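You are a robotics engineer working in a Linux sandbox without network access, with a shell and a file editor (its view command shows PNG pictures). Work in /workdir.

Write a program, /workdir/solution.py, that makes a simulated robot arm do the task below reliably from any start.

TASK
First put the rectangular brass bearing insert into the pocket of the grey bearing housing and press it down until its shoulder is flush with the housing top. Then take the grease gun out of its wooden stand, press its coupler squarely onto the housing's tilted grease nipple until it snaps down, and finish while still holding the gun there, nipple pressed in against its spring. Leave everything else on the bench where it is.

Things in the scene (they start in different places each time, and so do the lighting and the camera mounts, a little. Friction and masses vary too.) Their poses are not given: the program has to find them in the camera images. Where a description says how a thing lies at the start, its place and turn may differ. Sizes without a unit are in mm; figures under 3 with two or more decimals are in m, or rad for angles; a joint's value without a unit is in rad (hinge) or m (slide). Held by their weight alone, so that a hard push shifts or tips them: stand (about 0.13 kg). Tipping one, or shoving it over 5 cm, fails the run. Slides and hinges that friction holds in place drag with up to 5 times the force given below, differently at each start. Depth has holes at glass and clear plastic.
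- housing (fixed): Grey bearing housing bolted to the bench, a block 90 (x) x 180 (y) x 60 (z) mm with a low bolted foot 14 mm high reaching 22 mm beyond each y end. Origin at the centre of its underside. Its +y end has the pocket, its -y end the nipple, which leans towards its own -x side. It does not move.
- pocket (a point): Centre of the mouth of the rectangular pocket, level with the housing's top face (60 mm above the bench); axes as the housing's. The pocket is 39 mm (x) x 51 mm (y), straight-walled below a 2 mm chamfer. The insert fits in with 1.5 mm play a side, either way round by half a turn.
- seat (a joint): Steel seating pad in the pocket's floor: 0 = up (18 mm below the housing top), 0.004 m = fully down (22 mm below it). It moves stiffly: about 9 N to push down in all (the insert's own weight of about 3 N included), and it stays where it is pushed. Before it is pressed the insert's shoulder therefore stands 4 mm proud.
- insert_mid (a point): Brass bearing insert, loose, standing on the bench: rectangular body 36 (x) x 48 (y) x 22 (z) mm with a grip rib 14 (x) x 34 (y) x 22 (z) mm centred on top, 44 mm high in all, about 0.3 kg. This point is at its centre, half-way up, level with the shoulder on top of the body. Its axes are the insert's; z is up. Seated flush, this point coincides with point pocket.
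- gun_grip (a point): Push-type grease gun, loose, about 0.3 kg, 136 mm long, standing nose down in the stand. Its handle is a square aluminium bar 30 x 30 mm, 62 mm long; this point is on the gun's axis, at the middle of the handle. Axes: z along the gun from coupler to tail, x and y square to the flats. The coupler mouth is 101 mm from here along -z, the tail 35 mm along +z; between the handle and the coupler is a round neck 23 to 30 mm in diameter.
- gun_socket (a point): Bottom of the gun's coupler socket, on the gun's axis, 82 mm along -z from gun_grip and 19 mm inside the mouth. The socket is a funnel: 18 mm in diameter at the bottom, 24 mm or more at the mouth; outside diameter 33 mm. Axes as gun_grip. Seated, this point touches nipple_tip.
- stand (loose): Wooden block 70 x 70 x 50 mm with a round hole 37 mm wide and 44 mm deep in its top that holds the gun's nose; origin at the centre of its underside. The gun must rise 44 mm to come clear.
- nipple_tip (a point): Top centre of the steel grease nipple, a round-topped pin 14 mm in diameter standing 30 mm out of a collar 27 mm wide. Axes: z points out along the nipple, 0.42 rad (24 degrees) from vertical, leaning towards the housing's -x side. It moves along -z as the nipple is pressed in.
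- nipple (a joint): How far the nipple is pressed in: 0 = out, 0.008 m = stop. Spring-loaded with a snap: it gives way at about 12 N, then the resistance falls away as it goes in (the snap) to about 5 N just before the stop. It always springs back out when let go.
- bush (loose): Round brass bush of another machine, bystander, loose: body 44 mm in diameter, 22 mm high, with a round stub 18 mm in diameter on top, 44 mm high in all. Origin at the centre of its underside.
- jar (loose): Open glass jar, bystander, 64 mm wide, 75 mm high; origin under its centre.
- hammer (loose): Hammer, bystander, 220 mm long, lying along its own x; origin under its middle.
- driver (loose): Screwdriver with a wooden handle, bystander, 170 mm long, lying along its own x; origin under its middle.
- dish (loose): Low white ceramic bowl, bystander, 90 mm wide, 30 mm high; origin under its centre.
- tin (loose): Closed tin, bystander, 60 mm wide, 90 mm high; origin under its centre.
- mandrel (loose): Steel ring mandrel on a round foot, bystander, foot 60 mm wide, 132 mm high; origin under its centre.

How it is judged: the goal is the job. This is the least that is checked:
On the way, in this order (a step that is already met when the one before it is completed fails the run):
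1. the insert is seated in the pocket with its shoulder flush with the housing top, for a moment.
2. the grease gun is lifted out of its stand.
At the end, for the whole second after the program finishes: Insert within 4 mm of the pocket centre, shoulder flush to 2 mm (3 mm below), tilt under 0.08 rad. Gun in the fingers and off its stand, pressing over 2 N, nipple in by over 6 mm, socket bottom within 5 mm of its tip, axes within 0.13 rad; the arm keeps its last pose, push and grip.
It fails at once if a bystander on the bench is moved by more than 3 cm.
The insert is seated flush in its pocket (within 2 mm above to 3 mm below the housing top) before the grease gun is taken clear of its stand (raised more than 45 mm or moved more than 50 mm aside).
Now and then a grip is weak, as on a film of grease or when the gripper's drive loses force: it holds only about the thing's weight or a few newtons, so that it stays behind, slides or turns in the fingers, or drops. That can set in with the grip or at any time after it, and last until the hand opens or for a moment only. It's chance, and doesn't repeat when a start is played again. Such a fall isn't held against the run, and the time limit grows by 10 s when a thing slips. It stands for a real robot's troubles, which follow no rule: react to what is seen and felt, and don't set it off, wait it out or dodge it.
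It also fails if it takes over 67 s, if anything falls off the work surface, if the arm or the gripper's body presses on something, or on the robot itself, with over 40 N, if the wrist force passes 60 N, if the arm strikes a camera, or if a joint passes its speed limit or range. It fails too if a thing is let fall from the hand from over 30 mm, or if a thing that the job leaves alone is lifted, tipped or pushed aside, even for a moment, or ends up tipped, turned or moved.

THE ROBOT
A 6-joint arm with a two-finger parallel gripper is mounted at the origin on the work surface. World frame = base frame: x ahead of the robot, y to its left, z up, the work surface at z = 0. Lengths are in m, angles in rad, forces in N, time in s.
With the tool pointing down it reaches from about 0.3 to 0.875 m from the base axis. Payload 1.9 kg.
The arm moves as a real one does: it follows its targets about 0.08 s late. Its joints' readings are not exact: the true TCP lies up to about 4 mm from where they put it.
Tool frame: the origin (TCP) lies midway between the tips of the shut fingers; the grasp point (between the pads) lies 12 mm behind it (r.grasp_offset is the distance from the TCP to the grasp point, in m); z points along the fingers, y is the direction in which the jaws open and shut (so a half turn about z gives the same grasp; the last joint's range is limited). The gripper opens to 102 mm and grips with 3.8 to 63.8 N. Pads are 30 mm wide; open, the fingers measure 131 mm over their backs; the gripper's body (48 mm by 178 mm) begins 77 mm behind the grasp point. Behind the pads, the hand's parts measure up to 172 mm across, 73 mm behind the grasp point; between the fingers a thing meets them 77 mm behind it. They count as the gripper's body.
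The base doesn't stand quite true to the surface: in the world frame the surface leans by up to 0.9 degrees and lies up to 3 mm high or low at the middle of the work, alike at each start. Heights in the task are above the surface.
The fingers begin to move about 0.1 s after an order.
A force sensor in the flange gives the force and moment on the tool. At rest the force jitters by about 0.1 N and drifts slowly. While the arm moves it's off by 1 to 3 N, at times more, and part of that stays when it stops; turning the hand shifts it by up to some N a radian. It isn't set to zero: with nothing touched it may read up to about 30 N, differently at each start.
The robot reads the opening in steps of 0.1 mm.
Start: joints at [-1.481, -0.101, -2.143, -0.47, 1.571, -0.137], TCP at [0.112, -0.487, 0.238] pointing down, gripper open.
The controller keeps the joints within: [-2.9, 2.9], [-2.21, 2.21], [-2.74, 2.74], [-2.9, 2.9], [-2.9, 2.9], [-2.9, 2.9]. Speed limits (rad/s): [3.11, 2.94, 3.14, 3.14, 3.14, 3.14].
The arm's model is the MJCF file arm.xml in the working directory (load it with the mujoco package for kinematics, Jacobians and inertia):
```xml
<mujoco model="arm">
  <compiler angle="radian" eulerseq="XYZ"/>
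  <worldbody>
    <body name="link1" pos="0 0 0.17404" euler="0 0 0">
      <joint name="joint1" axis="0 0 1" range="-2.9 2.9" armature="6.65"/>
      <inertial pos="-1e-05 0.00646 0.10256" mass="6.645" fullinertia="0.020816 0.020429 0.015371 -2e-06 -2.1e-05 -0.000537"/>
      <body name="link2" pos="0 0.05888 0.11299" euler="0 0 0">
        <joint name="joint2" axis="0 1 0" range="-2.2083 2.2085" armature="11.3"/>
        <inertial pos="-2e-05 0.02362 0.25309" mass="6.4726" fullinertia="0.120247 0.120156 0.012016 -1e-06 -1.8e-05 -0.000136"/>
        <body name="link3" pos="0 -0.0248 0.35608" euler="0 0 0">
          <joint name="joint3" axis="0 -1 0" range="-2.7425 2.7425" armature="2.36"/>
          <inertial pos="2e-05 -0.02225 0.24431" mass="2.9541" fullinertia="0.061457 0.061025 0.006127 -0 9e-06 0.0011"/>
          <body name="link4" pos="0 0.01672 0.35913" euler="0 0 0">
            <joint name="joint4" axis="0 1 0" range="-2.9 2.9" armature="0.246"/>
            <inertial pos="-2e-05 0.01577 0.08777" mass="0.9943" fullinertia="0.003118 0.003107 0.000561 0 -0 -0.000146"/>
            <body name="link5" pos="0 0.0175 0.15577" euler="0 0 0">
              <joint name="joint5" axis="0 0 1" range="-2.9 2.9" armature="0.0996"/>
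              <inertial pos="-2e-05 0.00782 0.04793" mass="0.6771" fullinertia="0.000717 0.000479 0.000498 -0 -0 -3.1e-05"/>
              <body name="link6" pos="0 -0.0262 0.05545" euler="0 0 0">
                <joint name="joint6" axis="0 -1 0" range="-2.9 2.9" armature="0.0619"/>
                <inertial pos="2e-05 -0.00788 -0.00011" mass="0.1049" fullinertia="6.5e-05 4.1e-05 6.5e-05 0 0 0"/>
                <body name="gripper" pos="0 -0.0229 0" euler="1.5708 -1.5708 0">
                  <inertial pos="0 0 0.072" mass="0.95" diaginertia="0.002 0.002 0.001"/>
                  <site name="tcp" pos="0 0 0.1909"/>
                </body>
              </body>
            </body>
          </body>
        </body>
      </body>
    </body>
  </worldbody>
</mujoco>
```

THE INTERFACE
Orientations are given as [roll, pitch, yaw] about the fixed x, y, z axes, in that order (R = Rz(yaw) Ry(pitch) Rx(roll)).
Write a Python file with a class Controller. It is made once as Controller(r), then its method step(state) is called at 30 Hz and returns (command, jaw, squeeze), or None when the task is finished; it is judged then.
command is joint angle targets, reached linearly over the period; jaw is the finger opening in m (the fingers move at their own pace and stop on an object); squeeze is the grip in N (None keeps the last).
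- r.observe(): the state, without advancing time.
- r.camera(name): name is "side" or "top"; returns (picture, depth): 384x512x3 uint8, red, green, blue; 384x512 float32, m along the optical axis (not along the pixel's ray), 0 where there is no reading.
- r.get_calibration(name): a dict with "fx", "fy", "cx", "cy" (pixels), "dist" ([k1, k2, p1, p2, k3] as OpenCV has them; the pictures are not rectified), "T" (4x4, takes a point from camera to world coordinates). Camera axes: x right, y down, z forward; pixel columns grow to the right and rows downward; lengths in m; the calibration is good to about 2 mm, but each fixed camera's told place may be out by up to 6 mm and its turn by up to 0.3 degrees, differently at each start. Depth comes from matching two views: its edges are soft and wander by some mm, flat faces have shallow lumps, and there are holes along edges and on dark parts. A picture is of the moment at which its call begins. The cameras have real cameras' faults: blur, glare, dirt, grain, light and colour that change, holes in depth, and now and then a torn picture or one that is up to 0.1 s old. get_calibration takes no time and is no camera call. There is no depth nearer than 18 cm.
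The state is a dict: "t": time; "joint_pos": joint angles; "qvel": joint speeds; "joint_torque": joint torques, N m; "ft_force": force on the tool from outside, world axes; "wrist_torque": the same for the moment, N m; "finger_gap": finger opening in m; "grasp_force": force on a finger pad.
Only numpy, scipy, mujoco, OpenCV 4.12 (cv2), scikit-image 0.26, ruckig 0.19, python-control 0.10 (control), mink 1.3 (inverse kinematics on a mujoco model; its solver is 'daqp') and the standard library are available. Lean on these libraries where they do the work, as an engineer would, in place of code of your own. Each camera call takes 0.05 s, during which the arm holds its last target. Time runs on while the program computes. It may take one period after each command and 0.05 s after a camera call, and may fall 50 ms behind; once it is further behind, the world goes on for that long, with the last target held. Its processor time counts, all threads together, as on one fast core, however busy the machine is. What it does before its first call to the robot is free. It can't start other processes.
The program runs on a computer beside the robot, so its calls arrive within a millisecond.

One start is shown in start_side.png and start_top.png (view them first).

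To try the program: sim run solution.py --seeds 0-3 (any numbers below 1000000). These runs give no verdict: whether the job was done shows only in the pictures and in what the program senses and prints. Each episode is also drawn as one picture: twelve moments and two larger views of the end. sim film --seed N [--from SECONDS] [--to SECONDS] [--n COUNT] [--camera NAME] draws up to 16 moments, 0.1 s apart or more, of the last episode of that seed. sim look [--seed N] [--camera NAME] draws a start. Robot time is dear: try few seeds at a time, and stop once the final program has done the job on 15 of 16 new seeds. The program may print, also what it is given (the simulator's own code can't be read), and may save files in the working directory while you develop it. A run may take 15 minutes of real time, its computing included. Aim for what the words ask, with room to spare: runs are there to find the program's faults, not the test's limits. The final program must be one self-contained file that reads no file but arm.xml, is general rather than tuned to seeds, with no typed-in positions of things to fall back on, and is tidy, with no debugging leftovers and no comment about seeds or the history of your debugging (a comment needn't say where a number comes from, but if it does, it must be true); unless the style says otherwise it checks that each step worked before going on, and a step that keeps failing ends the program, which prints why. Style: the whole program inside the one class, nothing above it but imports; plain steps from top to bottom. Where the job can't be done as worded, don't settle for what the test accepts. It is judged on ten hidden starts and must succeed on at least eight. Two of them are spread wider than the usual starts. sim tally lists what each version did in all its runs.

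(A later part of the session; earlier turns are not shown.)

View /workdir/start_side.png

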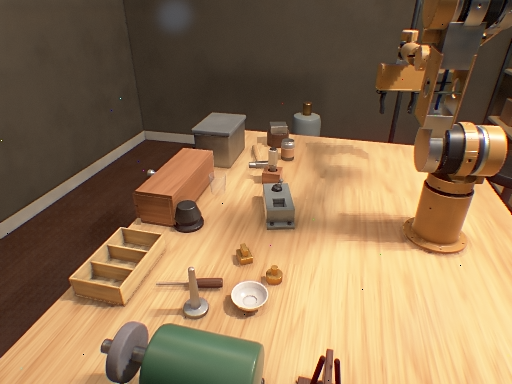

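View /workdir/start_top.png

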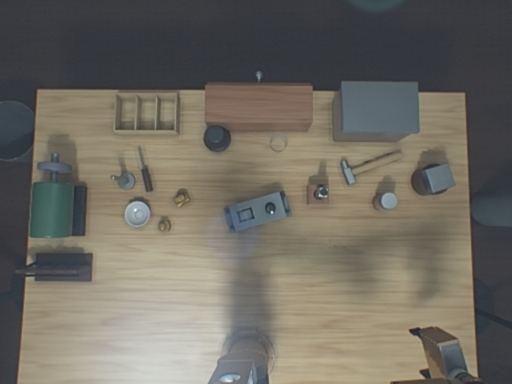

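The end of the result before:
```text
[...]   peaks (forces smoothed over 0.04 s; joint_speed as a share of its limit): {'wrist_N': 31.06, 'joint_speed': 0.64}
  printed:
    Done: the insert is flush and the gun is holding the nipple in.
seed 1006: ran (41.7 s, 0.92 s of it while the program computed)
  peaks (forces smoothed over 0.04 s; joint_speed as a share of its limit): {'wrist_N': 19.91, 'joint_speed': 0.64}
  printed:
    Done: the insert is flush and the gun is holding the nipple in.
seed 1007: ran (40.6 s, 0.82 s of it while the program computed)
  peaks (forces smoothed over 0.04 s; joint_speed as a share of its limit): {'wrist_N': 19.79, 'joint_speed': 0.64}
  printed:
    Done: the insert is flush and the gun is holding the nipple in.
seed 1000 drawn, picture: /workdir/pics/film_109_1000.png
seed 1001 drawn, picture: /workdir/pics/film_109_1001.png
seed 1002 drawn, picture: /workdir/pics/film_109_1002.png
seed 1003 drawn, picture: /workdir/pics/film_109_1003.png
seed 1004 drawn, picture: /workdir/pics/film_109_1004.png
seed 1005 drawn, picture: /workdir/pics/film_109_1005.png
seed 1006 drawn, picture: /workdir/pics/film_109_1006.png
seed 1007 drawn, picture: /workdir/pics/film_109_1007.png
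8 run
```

```bash
cd /workdir; sim run solution.py --seeds 1008-1015 | grep -v -E "printed:|drawn"; python - <<'E'
import cv2,numpy as np,glob
for name,seeds in(('a',range(1000,1008)),('b',range(1008,1016))):
    t=[]
    for s in seeds:
        im=cv2.imread(glob.glob('pics/film_*_%d.png'%s)[0])
        top=im[675+110:675+330,20:570];side=cv2.resize(im[675+140:675+320,600+190:600+400],None,fx=2,fy=2,interpolation=cv2.INTER_CUBIC)
        a=np.zeros((360,970,3),np.uint8);a[:220,:550]=top;a[:,550:]=side;a[220:,:187]=cv2.resize(im[:225,:300],(187,140))
        a=np.clip(a*(230/np.percentile(a,97)),0,255).astype(np.uint8);cv2.putText(a,str(s),(220,290),0,1,(0,255,255),2);t.append(a)
    cv2.imwrite('pics/%s.png'%name,np.vstack([np.hstack(t[i:i+2]) for i in range(0,8,2)]))
E
```

View /workdir/pics/a.png

View /workdir/pics/b.png

```text
seed 1008: ran (44.86 s, 0.88 s of it while the program computed)
  peaks (forces smoothed over 0.04 s; joint_speed as a share of its limit): {'wrist_N': 16.83, 'joint_speed': 0.64}
    Done: the insert is flush and the gun is holding the nipple in.
seed 1009: ran (47.63 s, 1.21 s of it while the program computed)
  peaks (forces smoothed over 0.04 s; joint_speed as a share of its limit): {'wrist_N': 21.28, 'joint_speed': 0.64}
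    Trying again: the gun slipped out of the fingers.
    Done: the insert is flush and the gun is holding the nipple in.
seed 1010: ran (42.14 s, 0.94 s of it while the program computed)
  peaks (forces smoothed over 0.04 s; joint_speed as a share of its limit): {'wrist_N': 16.51, 'joint_speed': 0.64}
    The gun has moved in the fingers; aiming again.
    Done: the insert is flush and the gun is holding the nipple in.
seed 1011: ran (41.27 s, 1.28 s of it while the program computed)
  peaks (forces smoothed over 0.04 s; joint_speed as a share of its limit): {'wrist_N': 17.69, 'joint_speed': 0.64}
    Done: the insert is flush and the gun is holding the nipple in.
seed 1012: ran (42.06 s, 1.18 s of it while the program computed)
  peaks (forces smoothed over 0.04 s; joint_speed as a share of its limit): {'wrist_N': 20.78, 'joint_speed': 0.66}
    Done: the insert is flush and the gun is holding the nipple in.
seed 1013: ran (49.78 s, 1.19 s of it while the program computed)
  peaks (forces smoothed over 0.04 s; joint_speed as a share of its limit): {'wrist_N': 16.21, 'joint_speed': 0.64}
    Trying again: the gun slipped out of the fingers.
    Done: the insert is flush and the gun is holding the nipple in.
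seed 1014: ran (42.4 s, 0.88 s of it while the program computed)
  peaks (forces smoothed over 0.04 s; joint_speed as a share of its limit): {'wrist_N': 32.09, 'joint_speed': 0.65}
    Done: the insert is flush and the gun is holding the nipple in.
seed 1015: ran (44.61 s, 1.26 s of it while the program computed)
  peaks (forces smoothed over 0.04 s; joint_speed as a share of its limit): {'wrist_N': 19.01, 'joint_speed': 0.64}
    Done: the insert is flush and the gun is holding the nipple in.
8 run
```

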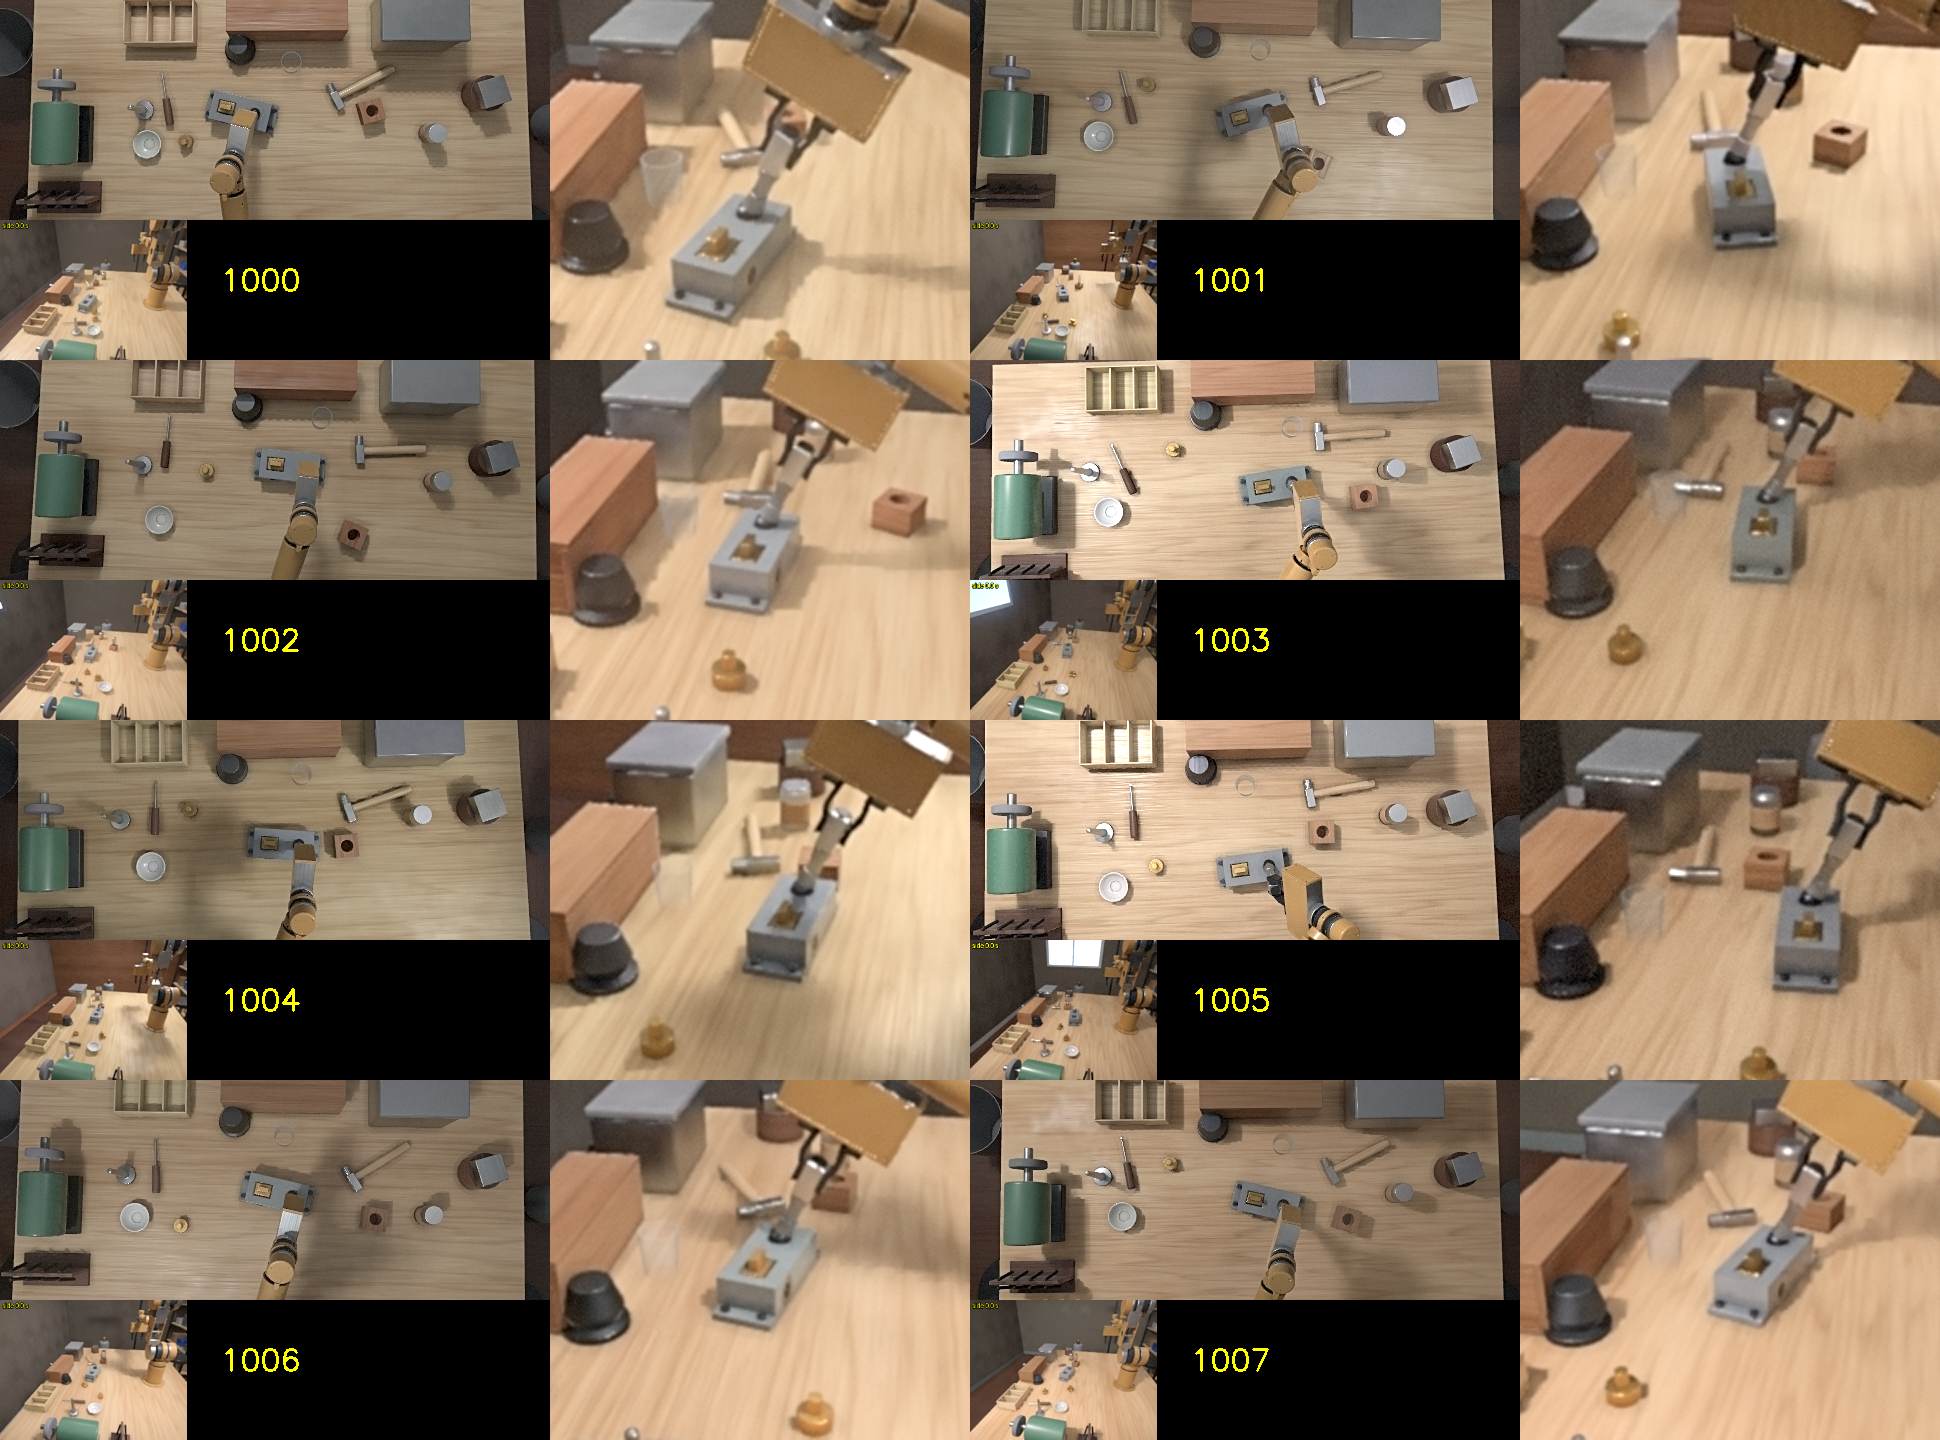

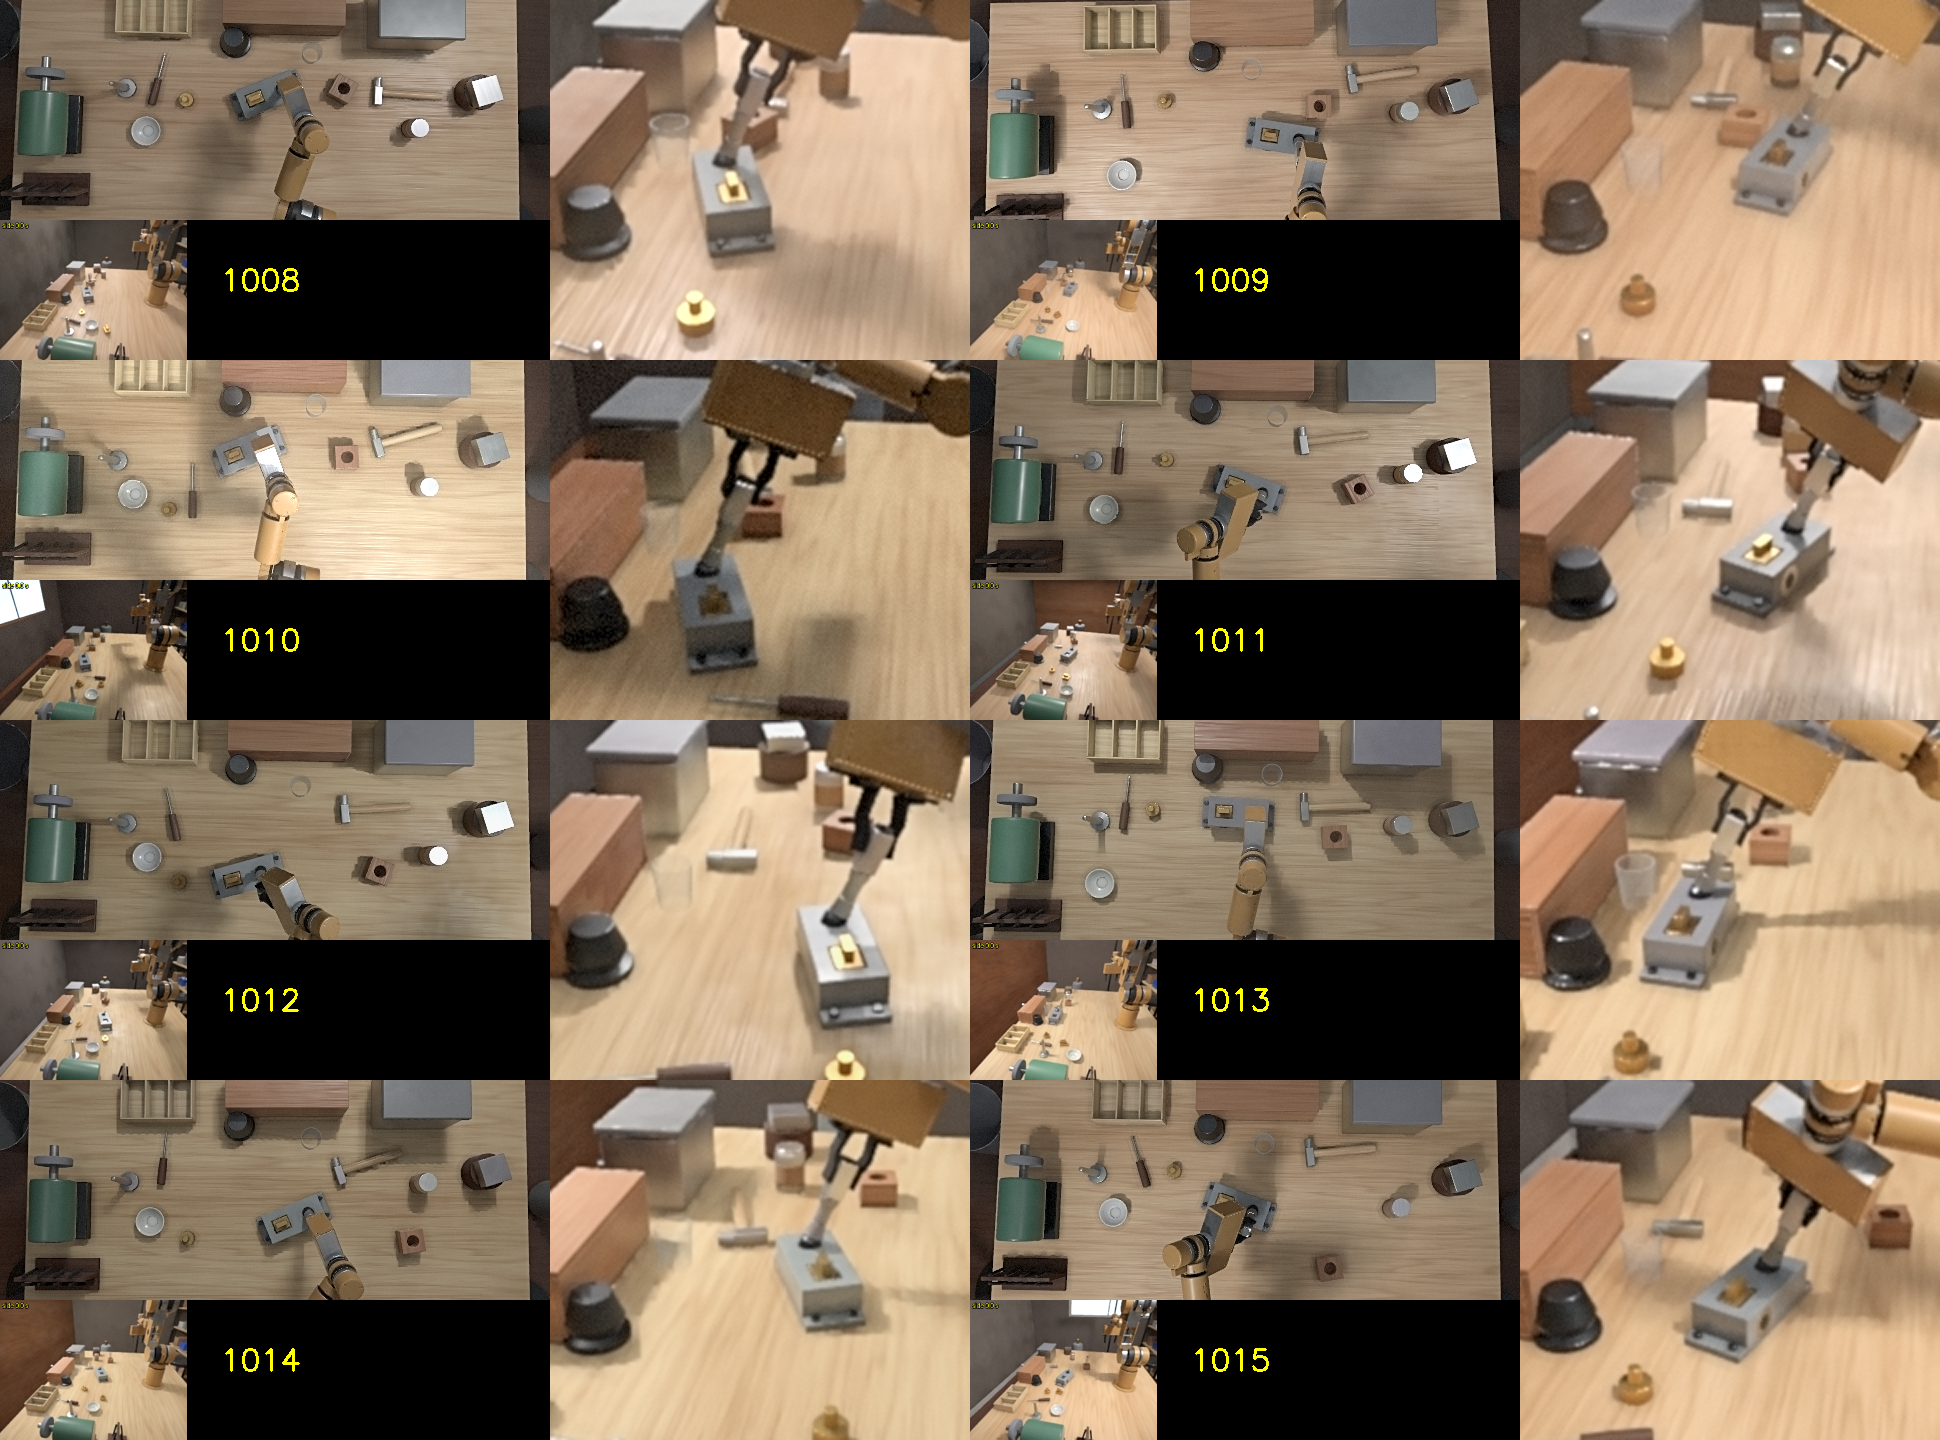

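```bash
cd /workdir; sim film --seed 1003 --from 19 --to 24 --n 8 --camera side; sim film --seed 1009 --from 30.5 --to 36 --n 8 --camera side; sim film --seed 1013 --from 31 --to 37 --n 8 --camera side; python - <<'E'
import cv2,glob,numpy as np
ims=[cv2.imread(sorted(glob.glob('pics/part_*_%d.png'%s))[-1]) for s in(1003,1009,1013)];print([i.shape for i in ims]);cv2.imwrite('pics/a.png',np.vstack(ims))
E
sim tally solution.py; md5sum solution.py; grep -n -i -E "seed|debug|todo" solution.py
```

View /workdir/pics/a.png

```text
picture: /workdir/pics/part_2_1003.png
picture: /workdir/pics/part_3_1009.png
picture: /workdir/pics/part_4_1013.png
[(900, 1200, 3), (900, 1200, 3), (900, 1200, 3)]
versions 1-18: 88 runs
version 19, dev/logged.py: 2 runs, on seeds 30-31; peak wrist force 23 N, highest fall 0 mm, largest shift of a thing to be left alone 0 mm
version 20, dev/f_gunstay.py: 1 runs, on seeds 32; peak wrist force 19 N, highest fall 26 mm, largest shift of a thing to be left alone 0 mm
version 21, dev/f_gunslide.py: 1 runs, on seeds 34; peak wrist force 28 N, highest fall 96 mm, largest shift of a thing to be left alone 0 mm
version 22, dev/f_gunslide.py: 1 runs, on seeds 34; peak wrist force 28 N, highest fall 110 mm, largest shift of a thing to be left alone 0 mm
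version 23, dev/f_insslide.py: 1 runs, on seeds 35; peak wrist force 20 N, highest fall 46 mm, largest shift of a thing to be left alone 0 mm
version 24, dev/f_gunonnip.py: 1 runs, on seeds 36; peak wrist force 16 N, highest fall 0 mm, largest shift of a thing to be left alone 0 mm
version 25, dev/f_insinpocket.py: 1 runs, on seeds 37; peak wrist force 18 N, highest fall 5 mm, largest shift of a thing to be left alone 0 mm
version 26, dev/f_insslide.py: 1 runs, on seeds 35; peak wrist force 20 N, highest fall 55 mm, largest shift of a thing to be left alone 0 mm
version 27, dev/logged.py: 1 runs, on seeds 31; peak wrist force 21 N, highest fall 0 mm, largest shift of a thing to be left alone 0 mm
version 28, dev/f_insslide.py: 1 runs, on seeds 35; peak wrist force 20 N, highest fall 64 mm, largest shift of a thing to be left alone 0 mm
version 29, dev/f_insslide.py: 2 runs, on seeds 38-39; peak wrist force 21 N, highest fall 53 mm, largest shift of a thing to be left alone 0 mm
version 30, solution.py as it stands: 16 runs, on seeds 1000-1015; peak wrist force 32 N, highest fall 1 mm, largest shift of a thing to be left alone 0 mm
ac5191c8977bd426c5e089fbdf1963d1  solution.py
```

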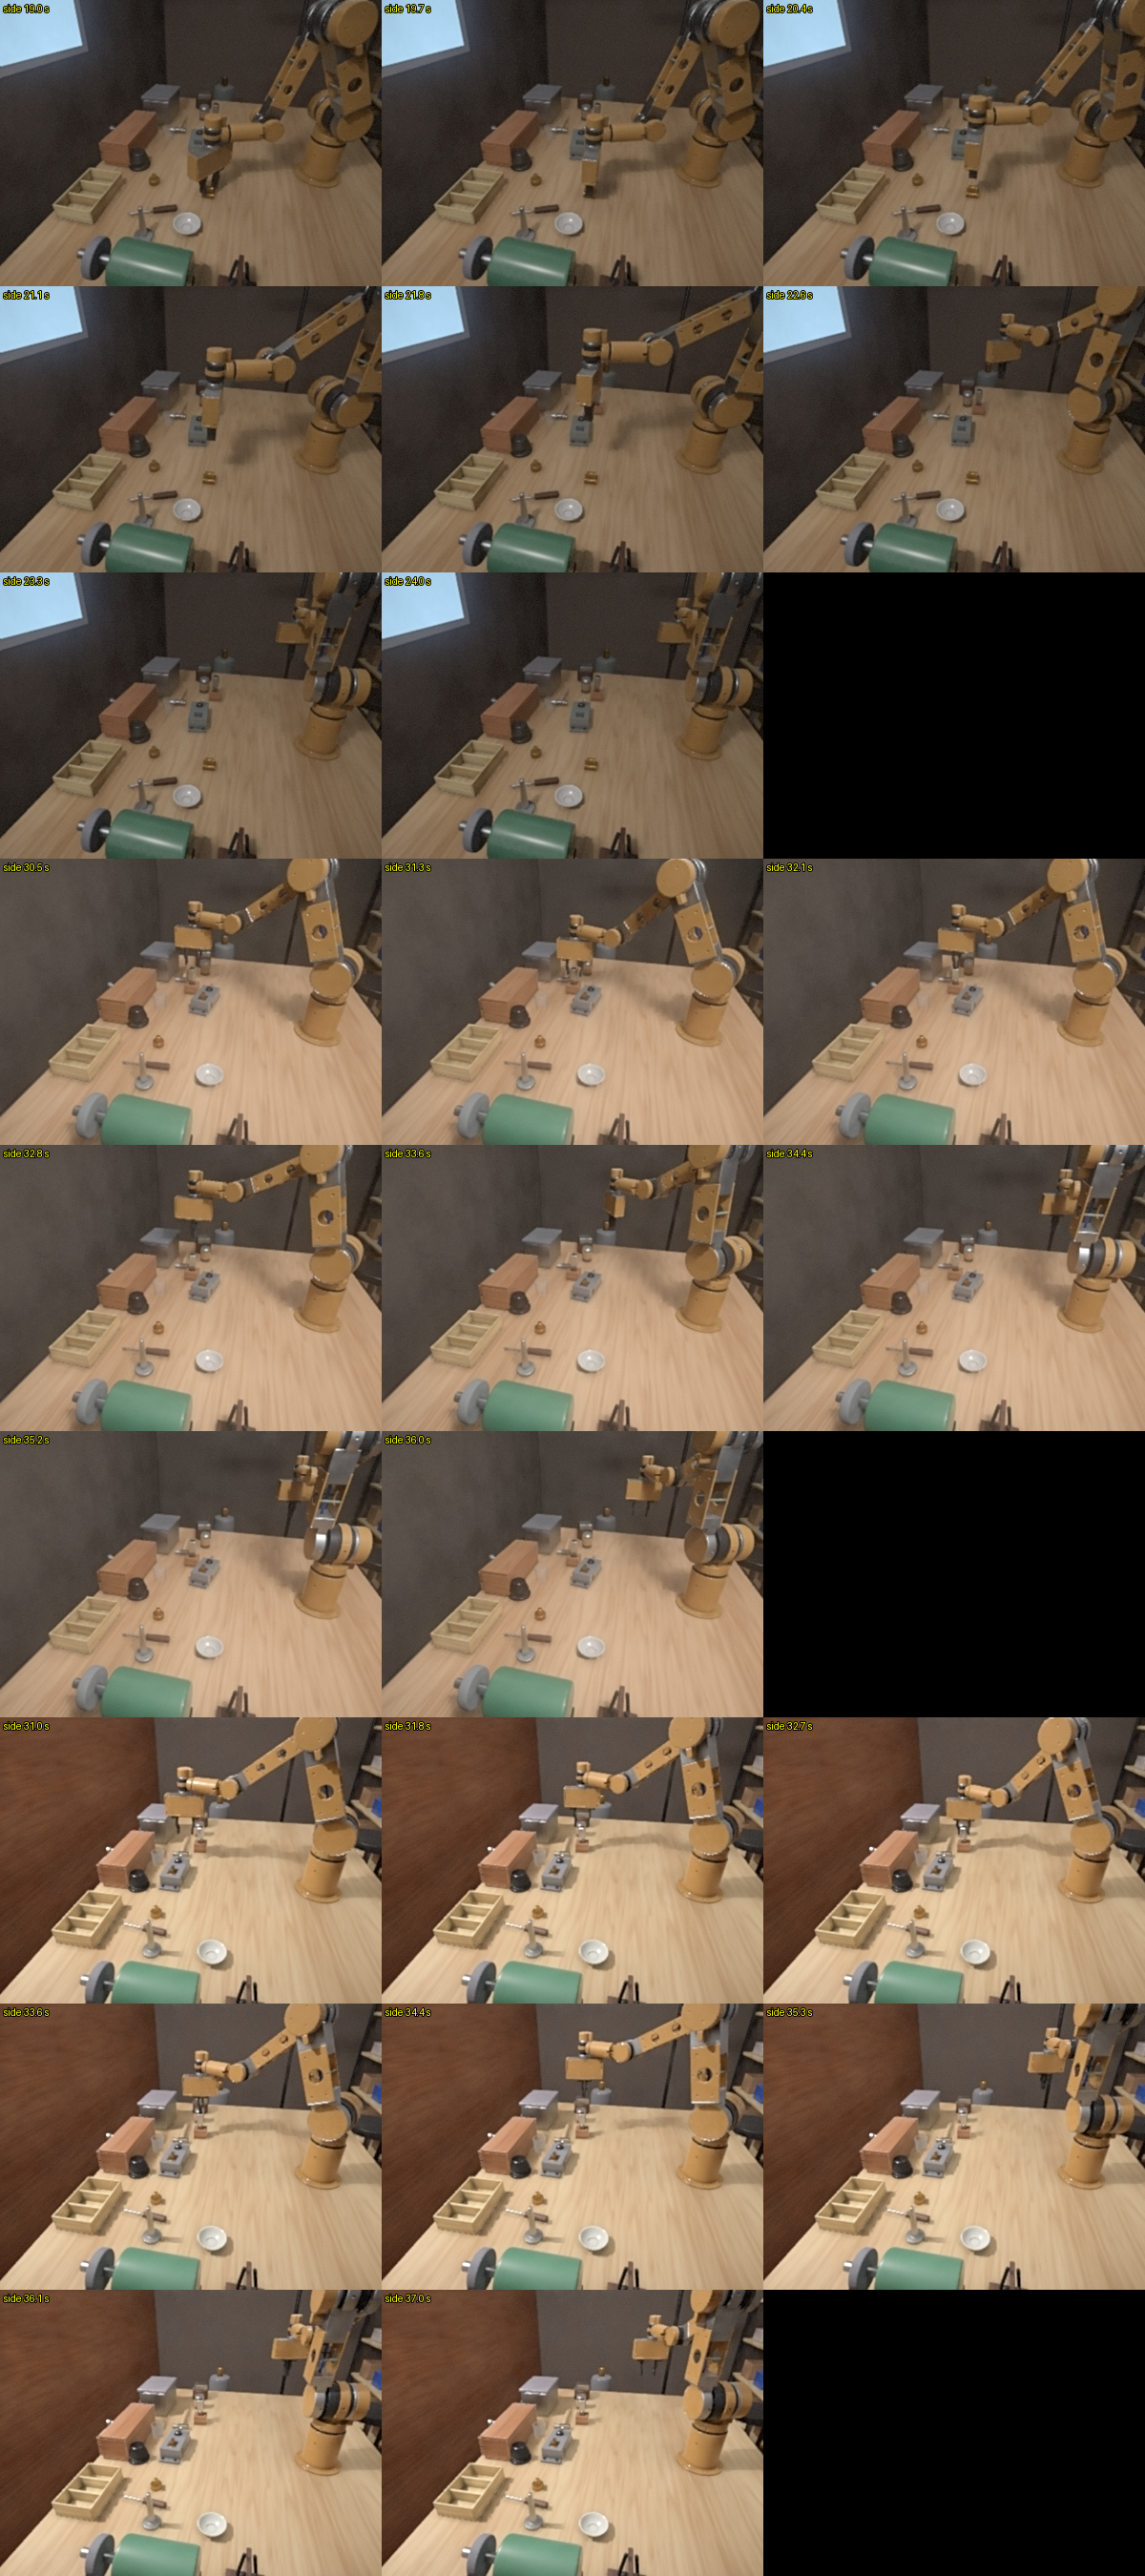

